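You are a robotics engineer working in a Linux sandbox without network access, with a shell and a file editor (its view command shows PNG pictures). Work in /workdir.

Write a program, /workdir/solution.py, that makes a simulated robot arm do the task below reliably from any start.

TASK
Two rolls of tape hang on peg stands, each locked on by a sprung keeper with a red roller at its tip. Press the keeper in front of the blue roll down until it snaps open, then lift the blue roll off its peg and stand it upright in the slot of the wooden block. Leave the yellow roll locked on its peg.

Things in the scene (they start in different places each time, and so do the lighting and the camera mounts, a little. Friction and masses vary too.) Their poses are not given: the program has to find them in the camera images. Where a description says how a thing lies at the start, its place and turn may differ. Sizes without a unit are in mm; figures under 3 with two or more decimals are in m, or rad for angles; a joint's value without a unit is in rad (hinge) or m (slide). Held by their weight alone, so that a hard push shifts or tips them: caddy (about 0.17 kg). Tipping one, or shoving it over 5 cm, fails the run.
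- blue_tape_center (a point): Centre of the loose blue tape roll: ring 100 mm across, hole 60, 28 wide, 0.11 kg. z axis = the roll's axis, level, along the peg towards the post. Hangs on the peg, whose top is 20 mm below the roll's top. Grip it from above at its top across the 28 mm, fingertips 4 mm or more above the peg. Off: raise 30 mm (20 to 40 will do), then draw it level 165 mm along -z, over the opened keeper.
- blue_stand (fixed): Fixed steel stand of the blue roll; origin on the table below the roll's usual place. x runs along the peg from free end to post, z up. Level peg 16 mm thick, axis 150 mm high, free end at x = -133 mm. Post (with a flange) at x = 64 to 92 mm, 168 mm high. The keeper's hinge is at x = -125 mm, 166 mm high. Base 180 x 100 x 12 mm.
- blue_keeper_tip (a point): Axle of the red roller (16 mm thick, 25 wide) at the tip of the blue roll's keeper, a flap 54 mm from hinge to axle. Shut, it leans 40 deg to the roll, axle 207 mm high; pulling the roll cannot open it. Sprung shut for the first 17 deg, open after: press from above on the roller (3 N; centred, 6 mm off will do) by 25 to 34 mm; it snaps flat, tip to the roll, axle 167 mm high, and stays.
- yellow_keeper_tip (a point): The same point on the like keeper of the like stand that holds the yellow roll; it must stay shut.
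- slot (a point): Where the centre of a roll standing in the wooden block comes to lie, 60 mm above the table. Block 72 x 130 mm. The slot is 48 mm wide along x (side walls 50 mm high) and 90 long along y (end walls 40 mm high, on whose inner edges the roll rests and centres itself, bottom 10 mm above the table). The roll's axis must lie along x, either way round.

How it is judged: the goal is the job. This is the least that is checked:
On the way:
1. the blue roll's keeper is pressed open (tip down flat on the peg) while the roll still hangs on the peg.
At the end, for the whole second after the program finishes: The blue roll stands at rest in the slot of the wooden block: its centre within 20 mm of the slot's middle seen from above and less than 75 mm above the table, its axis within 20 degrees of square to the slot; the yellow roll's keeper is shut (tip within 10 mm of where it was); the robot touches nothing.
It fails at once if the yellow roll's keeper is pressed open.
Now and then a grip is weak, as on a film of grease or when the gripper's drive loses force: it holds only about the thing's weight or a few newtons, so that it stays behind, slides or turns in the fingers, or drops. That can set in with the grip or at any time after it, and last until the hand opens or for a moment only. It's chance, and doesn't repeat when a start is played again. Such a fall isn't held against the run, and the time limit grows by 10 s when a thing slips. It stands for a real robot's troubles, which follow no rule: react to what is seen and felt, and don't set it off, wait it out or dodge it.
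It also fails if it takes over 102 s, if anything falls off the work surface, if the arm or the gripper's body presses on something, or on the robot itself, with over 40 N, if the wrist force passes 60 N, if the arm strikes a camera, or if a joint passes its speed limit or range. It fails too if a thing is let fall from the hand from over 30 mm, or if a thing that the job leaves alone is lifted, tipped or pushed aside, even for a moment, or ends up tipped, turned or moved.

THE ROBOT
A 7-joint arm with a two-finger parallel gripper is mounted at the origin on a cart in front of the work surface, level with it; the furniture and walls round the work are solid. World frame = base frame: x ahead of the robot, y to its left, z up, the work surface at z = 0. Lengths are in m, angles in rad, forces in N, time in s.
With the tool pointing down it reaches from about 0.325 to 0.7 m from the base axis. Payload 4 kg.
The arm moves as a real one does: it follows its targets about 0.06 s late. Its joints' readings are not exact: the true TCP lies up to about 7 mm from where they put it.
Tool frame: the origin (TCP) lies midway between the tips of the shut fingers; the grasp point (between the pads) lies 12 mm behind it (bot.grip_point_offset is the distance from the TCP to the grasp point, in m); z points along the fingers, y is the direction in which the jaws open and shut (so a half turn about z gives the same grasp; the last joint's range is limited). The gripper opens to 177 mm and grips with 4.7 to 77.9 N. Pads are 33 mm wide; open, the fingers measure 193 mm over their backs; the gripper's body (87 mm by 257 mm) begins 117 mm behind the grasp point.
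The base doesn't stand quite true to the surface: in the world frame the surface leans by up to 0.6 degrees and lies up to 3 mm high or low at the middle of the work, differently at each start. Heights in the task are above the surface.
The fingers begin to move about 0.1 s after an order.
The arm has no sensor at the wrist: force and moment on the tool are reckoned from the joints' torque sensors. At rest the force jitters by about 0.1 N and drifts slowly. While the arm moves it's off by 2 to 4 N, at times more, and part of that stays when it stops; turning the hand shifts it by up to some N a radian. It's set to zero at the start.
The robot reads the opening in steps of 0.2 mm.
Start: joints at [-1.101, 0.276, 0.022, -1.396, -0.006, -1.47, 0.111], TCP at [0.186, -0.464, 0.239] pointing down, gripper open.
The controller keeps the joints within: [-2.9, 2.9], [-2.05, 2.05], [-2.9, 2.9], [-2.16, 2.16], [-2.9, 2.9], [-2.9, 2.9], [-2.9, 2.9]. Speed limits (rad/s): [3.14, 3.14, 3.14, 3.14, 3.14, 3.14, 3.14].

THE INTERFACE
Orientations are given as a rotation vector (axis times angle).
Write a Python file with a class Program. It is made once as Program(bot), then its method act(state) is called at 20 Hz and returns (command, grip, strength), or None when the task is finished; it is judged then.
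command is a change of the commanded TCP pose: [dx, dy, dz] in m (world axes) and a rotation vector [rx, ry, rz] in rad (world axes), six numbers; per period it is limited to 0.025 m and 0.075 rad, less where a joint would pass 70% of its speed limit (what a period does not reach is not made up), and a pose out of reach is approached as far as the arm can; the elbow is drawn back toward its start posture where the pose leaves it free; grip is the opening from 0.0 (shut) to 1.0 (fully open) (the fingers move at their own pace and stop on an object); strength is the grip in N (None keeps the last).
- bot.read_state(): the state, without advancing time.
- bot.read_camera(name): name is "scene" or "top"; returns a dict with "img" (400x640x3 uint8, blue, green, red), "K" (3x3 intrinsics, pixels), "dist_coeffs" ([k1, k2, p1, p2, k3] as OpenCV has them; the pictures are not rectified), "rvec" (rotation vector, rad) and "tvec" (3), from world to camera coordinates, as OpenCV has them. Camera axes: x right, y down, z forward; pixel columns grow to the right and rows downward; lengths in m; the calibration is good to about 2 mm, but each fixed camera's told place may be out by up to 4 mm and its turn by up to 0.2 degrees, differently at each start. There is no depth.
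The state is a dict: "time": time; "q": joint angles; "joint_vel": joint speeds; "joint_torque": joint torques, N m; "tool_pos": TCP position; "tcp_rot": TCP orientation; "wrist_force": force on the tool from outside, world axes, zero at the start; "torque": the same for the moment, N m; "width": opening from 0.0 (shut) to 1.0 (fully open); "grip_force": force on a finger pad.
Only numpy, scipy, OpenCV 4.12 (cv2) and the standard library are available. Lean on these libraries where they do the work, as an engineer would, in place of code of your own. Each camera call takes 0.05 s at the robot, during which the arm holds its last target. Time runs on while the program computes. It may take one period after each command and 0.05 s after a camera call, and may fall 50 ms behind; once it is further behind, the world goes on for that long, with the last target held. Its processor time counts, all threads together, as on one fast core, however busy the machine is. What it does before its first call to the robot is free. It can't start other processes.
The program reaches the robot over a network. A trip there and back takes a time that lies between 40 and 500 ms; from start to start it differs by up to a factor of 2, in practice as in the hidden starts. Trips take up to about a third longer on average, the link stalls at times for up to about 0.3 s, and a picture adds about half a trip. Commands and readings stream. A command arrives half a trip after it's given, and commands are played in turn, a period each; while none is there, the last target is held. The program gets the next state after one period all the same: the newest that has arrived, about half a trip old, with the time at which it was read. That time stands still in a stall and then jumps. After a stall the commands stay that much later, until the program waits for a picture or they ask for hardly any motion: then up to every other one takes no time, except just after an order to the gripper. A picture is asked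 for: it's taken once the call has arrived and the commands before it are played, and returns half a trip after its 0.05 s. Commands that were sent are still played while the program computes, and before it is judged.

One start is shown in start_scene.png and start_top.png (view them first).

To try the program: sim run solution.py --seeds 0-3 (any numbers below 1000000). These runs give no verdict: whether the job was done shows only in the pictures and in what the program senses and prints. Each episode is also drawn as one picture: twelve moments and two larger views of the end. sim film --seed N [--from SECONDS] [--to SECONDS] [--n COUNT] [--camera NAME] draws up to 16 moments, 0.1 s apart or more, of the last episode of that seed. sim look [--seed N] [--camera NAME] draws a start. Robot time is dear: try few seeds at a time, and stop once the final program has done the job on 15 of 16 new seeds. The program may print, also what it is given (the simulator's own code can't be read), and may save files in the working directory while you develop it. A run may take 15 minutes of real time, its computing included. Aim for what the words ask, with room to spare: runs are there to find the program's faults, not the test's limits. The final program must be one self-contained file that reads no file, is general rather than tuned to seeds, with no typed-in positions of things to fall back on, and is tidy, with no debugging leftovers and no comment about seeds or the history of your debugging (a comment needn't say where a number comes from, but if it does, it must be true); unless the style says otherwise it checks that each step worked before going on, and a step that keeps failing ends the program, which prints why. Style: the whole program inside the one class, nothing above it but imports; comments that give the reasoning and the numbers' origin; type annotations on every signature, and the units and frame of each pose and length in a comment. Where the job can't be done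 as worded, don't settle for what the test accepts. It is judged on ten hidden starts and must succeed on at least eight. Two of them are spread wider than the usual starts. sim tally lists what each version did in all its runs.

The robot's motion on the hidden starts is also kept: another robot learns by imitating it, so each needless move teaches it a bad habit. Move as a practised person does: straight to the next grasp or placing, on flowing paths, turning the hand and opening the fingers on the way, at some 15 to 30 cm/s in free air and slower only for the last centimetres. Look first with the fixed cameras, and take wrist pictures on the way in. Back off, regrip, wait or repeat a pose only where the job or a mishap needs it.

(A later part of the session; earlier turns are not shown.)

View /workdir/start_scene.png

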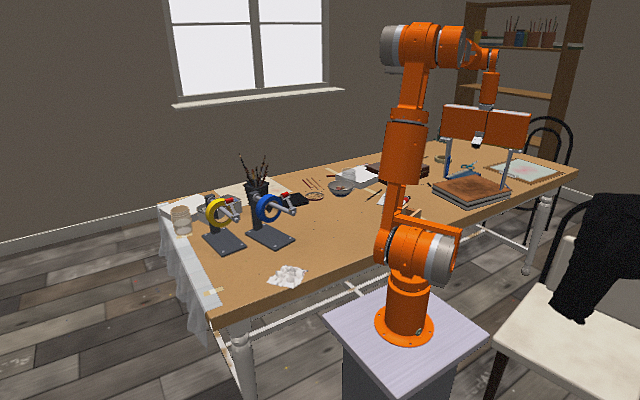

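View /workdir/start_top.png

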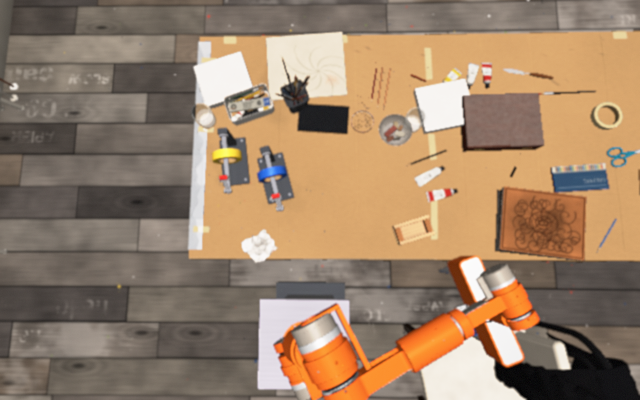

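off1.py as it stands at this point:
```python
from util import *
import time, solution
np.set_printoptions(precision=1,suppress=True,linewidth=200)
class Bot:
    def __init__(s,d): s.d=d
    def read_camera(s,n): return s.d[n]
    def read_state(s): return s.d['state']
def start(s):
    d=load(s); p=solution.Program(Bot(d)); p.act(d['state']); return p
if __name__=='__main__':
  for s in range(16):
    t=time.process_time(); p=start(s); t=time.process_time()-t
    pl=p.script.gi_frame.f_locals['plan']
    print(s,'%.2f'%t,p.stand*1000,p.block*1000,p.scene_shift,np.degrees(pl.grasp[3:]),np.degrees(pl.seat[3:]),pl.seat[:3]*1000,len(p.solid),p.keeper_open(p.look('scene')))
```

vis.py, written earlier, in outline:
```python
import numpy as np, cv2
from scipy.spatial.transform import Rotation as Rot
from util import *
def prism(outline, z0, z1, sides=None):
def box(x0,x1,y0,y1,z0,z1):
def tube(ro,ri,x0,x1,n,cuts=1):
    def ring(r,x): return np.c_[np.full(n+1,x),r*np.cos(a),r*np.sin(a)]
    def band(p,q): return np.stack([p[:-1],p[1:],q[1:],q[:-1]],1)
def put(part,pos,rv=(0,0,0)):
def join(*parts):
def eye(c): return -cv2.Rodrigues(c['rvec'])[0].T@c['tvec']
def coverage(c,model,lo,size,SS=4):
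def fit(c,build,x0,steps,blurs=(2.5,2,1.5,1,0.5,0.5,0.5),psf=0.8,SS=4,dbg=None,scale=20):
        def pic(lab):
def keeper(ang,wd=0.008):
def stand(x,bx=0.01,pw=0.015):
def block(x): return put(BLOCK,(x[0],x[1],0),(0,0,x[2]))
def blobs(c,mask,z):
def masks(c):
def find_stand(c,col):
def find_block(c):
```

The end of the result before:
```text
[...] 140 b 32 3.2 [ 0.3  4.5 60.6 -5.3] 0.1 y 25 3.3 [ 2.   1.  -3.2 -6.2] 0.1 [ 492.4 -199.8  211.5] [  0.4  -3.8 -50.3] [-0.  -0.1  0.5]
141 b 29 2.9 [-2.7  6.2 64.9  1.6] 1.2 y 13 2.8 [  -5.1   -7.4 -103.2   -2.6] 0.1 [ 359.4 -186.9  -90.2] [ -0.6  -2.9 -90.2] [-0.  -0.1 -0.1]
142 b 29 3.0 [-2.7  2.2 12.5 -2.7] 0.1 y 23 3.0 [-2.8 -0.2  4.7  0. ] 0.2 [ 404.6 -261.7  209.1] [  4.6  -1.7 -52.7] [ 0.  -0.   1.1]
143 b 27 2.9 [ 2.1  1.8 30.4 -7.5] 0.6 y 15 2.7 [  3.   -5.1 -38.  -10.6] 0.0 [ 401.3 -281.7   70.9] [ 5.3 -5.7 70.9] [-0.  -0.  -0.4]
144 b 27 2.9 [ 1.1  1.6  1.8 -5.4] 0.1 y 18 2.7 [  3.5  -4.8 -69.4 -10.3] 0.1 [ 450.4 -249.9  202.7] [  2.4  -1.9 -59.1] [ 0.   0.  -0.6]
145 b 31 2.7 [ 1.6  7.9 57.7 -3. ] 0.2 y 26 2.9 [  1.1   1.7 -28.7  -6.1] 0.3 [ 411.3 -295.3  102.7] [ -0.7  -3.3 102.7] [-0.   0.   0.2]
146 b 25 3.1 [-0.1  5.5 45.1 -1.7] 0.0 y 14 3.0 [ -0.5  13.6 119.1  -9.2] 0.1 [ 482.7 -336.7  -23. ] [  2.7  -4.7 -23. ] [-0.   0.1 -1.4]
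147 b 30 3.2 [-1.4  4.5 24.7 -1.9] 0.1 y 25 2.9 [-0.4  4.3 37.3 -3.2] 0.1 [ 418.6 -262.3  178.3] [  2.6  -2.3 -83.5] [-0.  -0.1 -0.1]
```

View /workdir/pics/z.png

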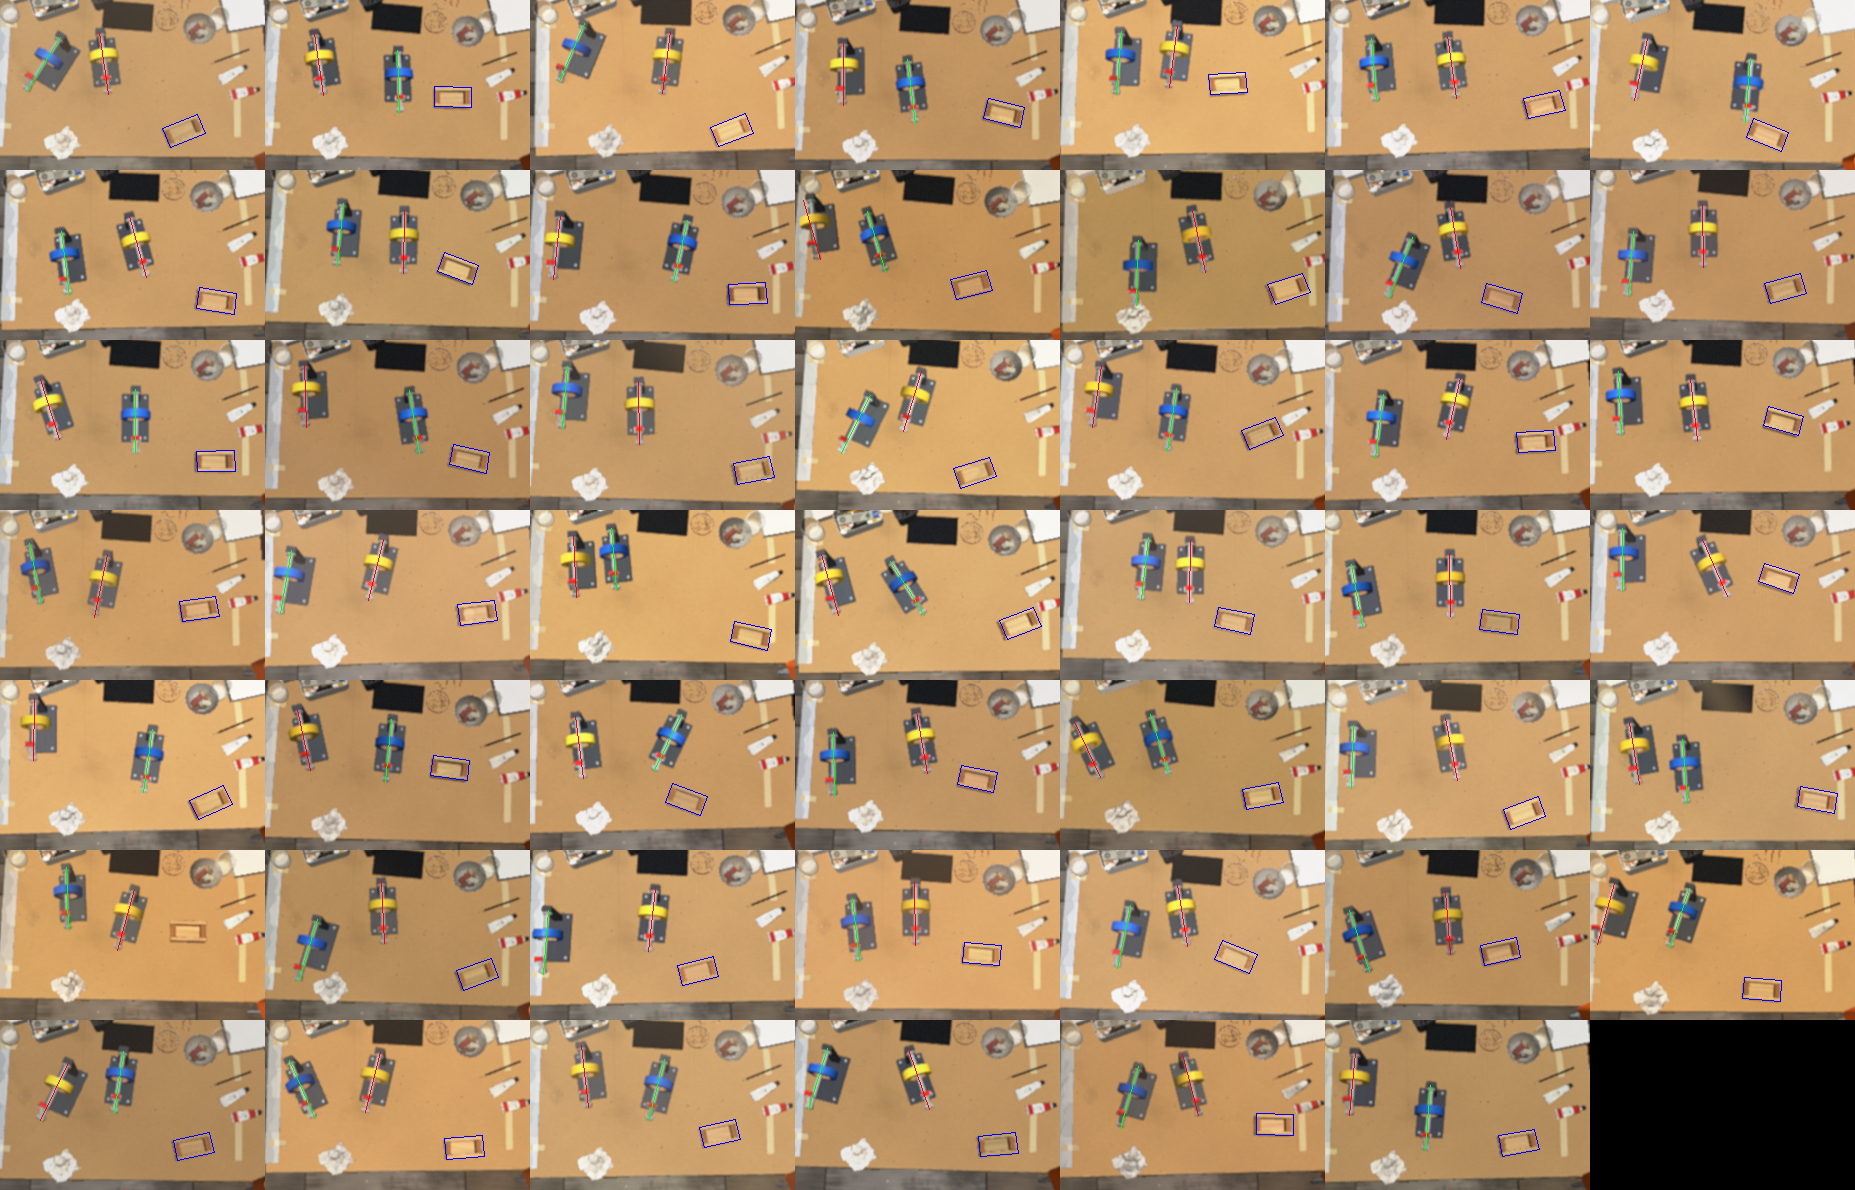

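```bash
cd /workdir; cat > off5.py <<'E'
from off1 import *
from vis import sheet
import glob
d=load(0); S=[]
for f in sorted(glob.glob('looks/*.png')):
    sh=dict(d['top']); sh['img']=cv2.imread(f); S.append((f[6:9],sh))
S+=[(s,dict(load(s)['top'])) for s in range(16)]
p=solution.Program(None)
for n,sh in S: sh['R']=cv2.Rodrigues(sh['rvec'])[0]; sh['eye']=-sh['R'].T@sh['tvec']
def score(sh,wd,mean_w,floor,ex=.036,ey=.066):
    t=p.tint(sh,.04); cue=t[...,2]-t[...,1]-wd*t[...,1]
    u,v=np.meshgrid(*[np.arange(-20,21)*p.CELL]*2); out=[]
    for yaw in np.radians(np.arange(-90,90,15)):
        x,y=u*np.cos(yaw)+v*np.sin(yaw),v*np.cos(yaw)-u*np.sin(yaw)
        body=((abs(x)<ex)&(abs(y)<ey)).astype(np.float32); end=cv2.GaussianBlur(((abs(x)<.024)&(y>.045)&(y<.065)).astype(np.float32),(0,0),.8)*body
        h=body*(y>0); half=(end-h*end.sum()/h.sum()).astype(np.float32)
        m=np.minimum(cv2.filter2D(cue,-1,half),cv2.filter2D(cue,-1,cv2.flip(half,-1)))
        s1=cv2.filter2D(cue,-1,body); s2=cv2.filter2D(cue*cue,-1,body)
        out.append(m/np.sqrt((half**2).sum()/2*(np.maximum(s2-mean_w*s1*s1/body.sum(),0)+floor)))
    o=np.max(out,0); X,Y=np.meshgrid(p.CORNER[0]+p.CELL*np.arange(275),p.CORNER[1]+p.CELL*np.arange(450)); r=np.hypot(X,Y); o*=(r>.28)&(r<.8)
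    i,j=np.unravel_index(o.argmax(),o.shape); a=o.max(); o[np.hypot(X-X[i,j],Y-Y[i,j])<.05]=0; k=np.unravel_index(o.argmax(),o.shape)
    return a,o.max(),X[i,j],Y[i,j],X[k],Y[k]
for cfg in ((.15,.9,.1),(.3,.9,.1),(0.15,.7,.1),(.15,.9,.1,.026),(.3,.8,.15,.026)):
    R=np.array([score(sh,*cfg) for n,sh in S]); g=R[:,0]-R[:,1]; k=g.argmin()
    print(cfg,'true min %.2f med %.2f false max %.2f gap min %.2f'%(R[:,0].min(),np.median(R[:,0]),R[:,1].max(),g.min()),S[k][0],R[k]*100, 'x',R[:,2].min(),R[:,2].max(),R[:,3].min(),R[:,3].max())
for a,b in((.06,.15),(.1,.15),(.1,.05),(.13,.0)):
    A=[]
    for n,sh in S:
        table=np.median(sh['img'][p.colour_mask(sh,'wood')],axis=0); B,G,R=cv2.split(np.log((sh['img']+10.)/(table+10)))
        m=((G-R>a)&(G-B>b)).astype(np.uint8); st=cv2.connectedComponentsWithStats(m[80:260,180:400])[2][1:,4]; A.append(np.sort(np.r_[0,st])[-2:])
    A=np.array(A); print(a,b,A[:,1].min(),np.median(A[:,1]),A[:,1].max(),A[:,0].max())
E
export OMP_NUM_THREADS=1 OPENBLAS_NUM_THREADS=1; python3 off5.py
```

```text
(0.15, 0.9, 0.1) true min 0.70 med 0.82 false max 0.81 gap min 0.00 3 [ 72.8  72.7 -10.  -39.2  39.2 -17.2] x -0.1 0.616 -0.392 -0.132
(0.3, 0.9, 0.1) true min 0.70 med 0.81 false max 0.80 gap min 0.00 14 [ 77.6  77.5  56.  -22.8 -10.   49.2] x -0.1 0.616 -0.7 0.7759999999999999
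(0.15, 0.7, 0.1) true min 0.69 med 0.82 false max 0.80 gap min 0.00 118 [ 77.4  77.1  52.  -29.2 -10.  -34.4] x -0.1 0.616 -0.776 -0.132
(0.15, 0.9, 0.1, 0.026) true min 0.77 med 0.85 false max 0.88 gap min 0.00 15 [ 82.   81.9  40.  -24.4 -10.  -37.2] x -0.1 0.616 -0.796 0.17200000000000004
(0.3, 0.8, 0.15, 0.026) true min 0.74 med 0.84 false max 0.86 gap min 0.00 117 [ 85.2  85.1  38.4 -21.2 -10.  -34.4] x -0.1 0.616 -0.704 0.7759999999999999
0.06 0.15 1 206.5 315 37
Traceback (most recent call last):
  File "/workdir/off5.py", line 31, in <module>
    A=np.array(A); print(a,b,A[:,1].min(),np.median(A[:,1]),A[:,1].max(),A[:,0].max())
ValueError: setting an array element with a sequence. The requested array has an inhomogeneous shape after 1 dimensions. The detected shape was (64,) + inhomogeneous part.
```

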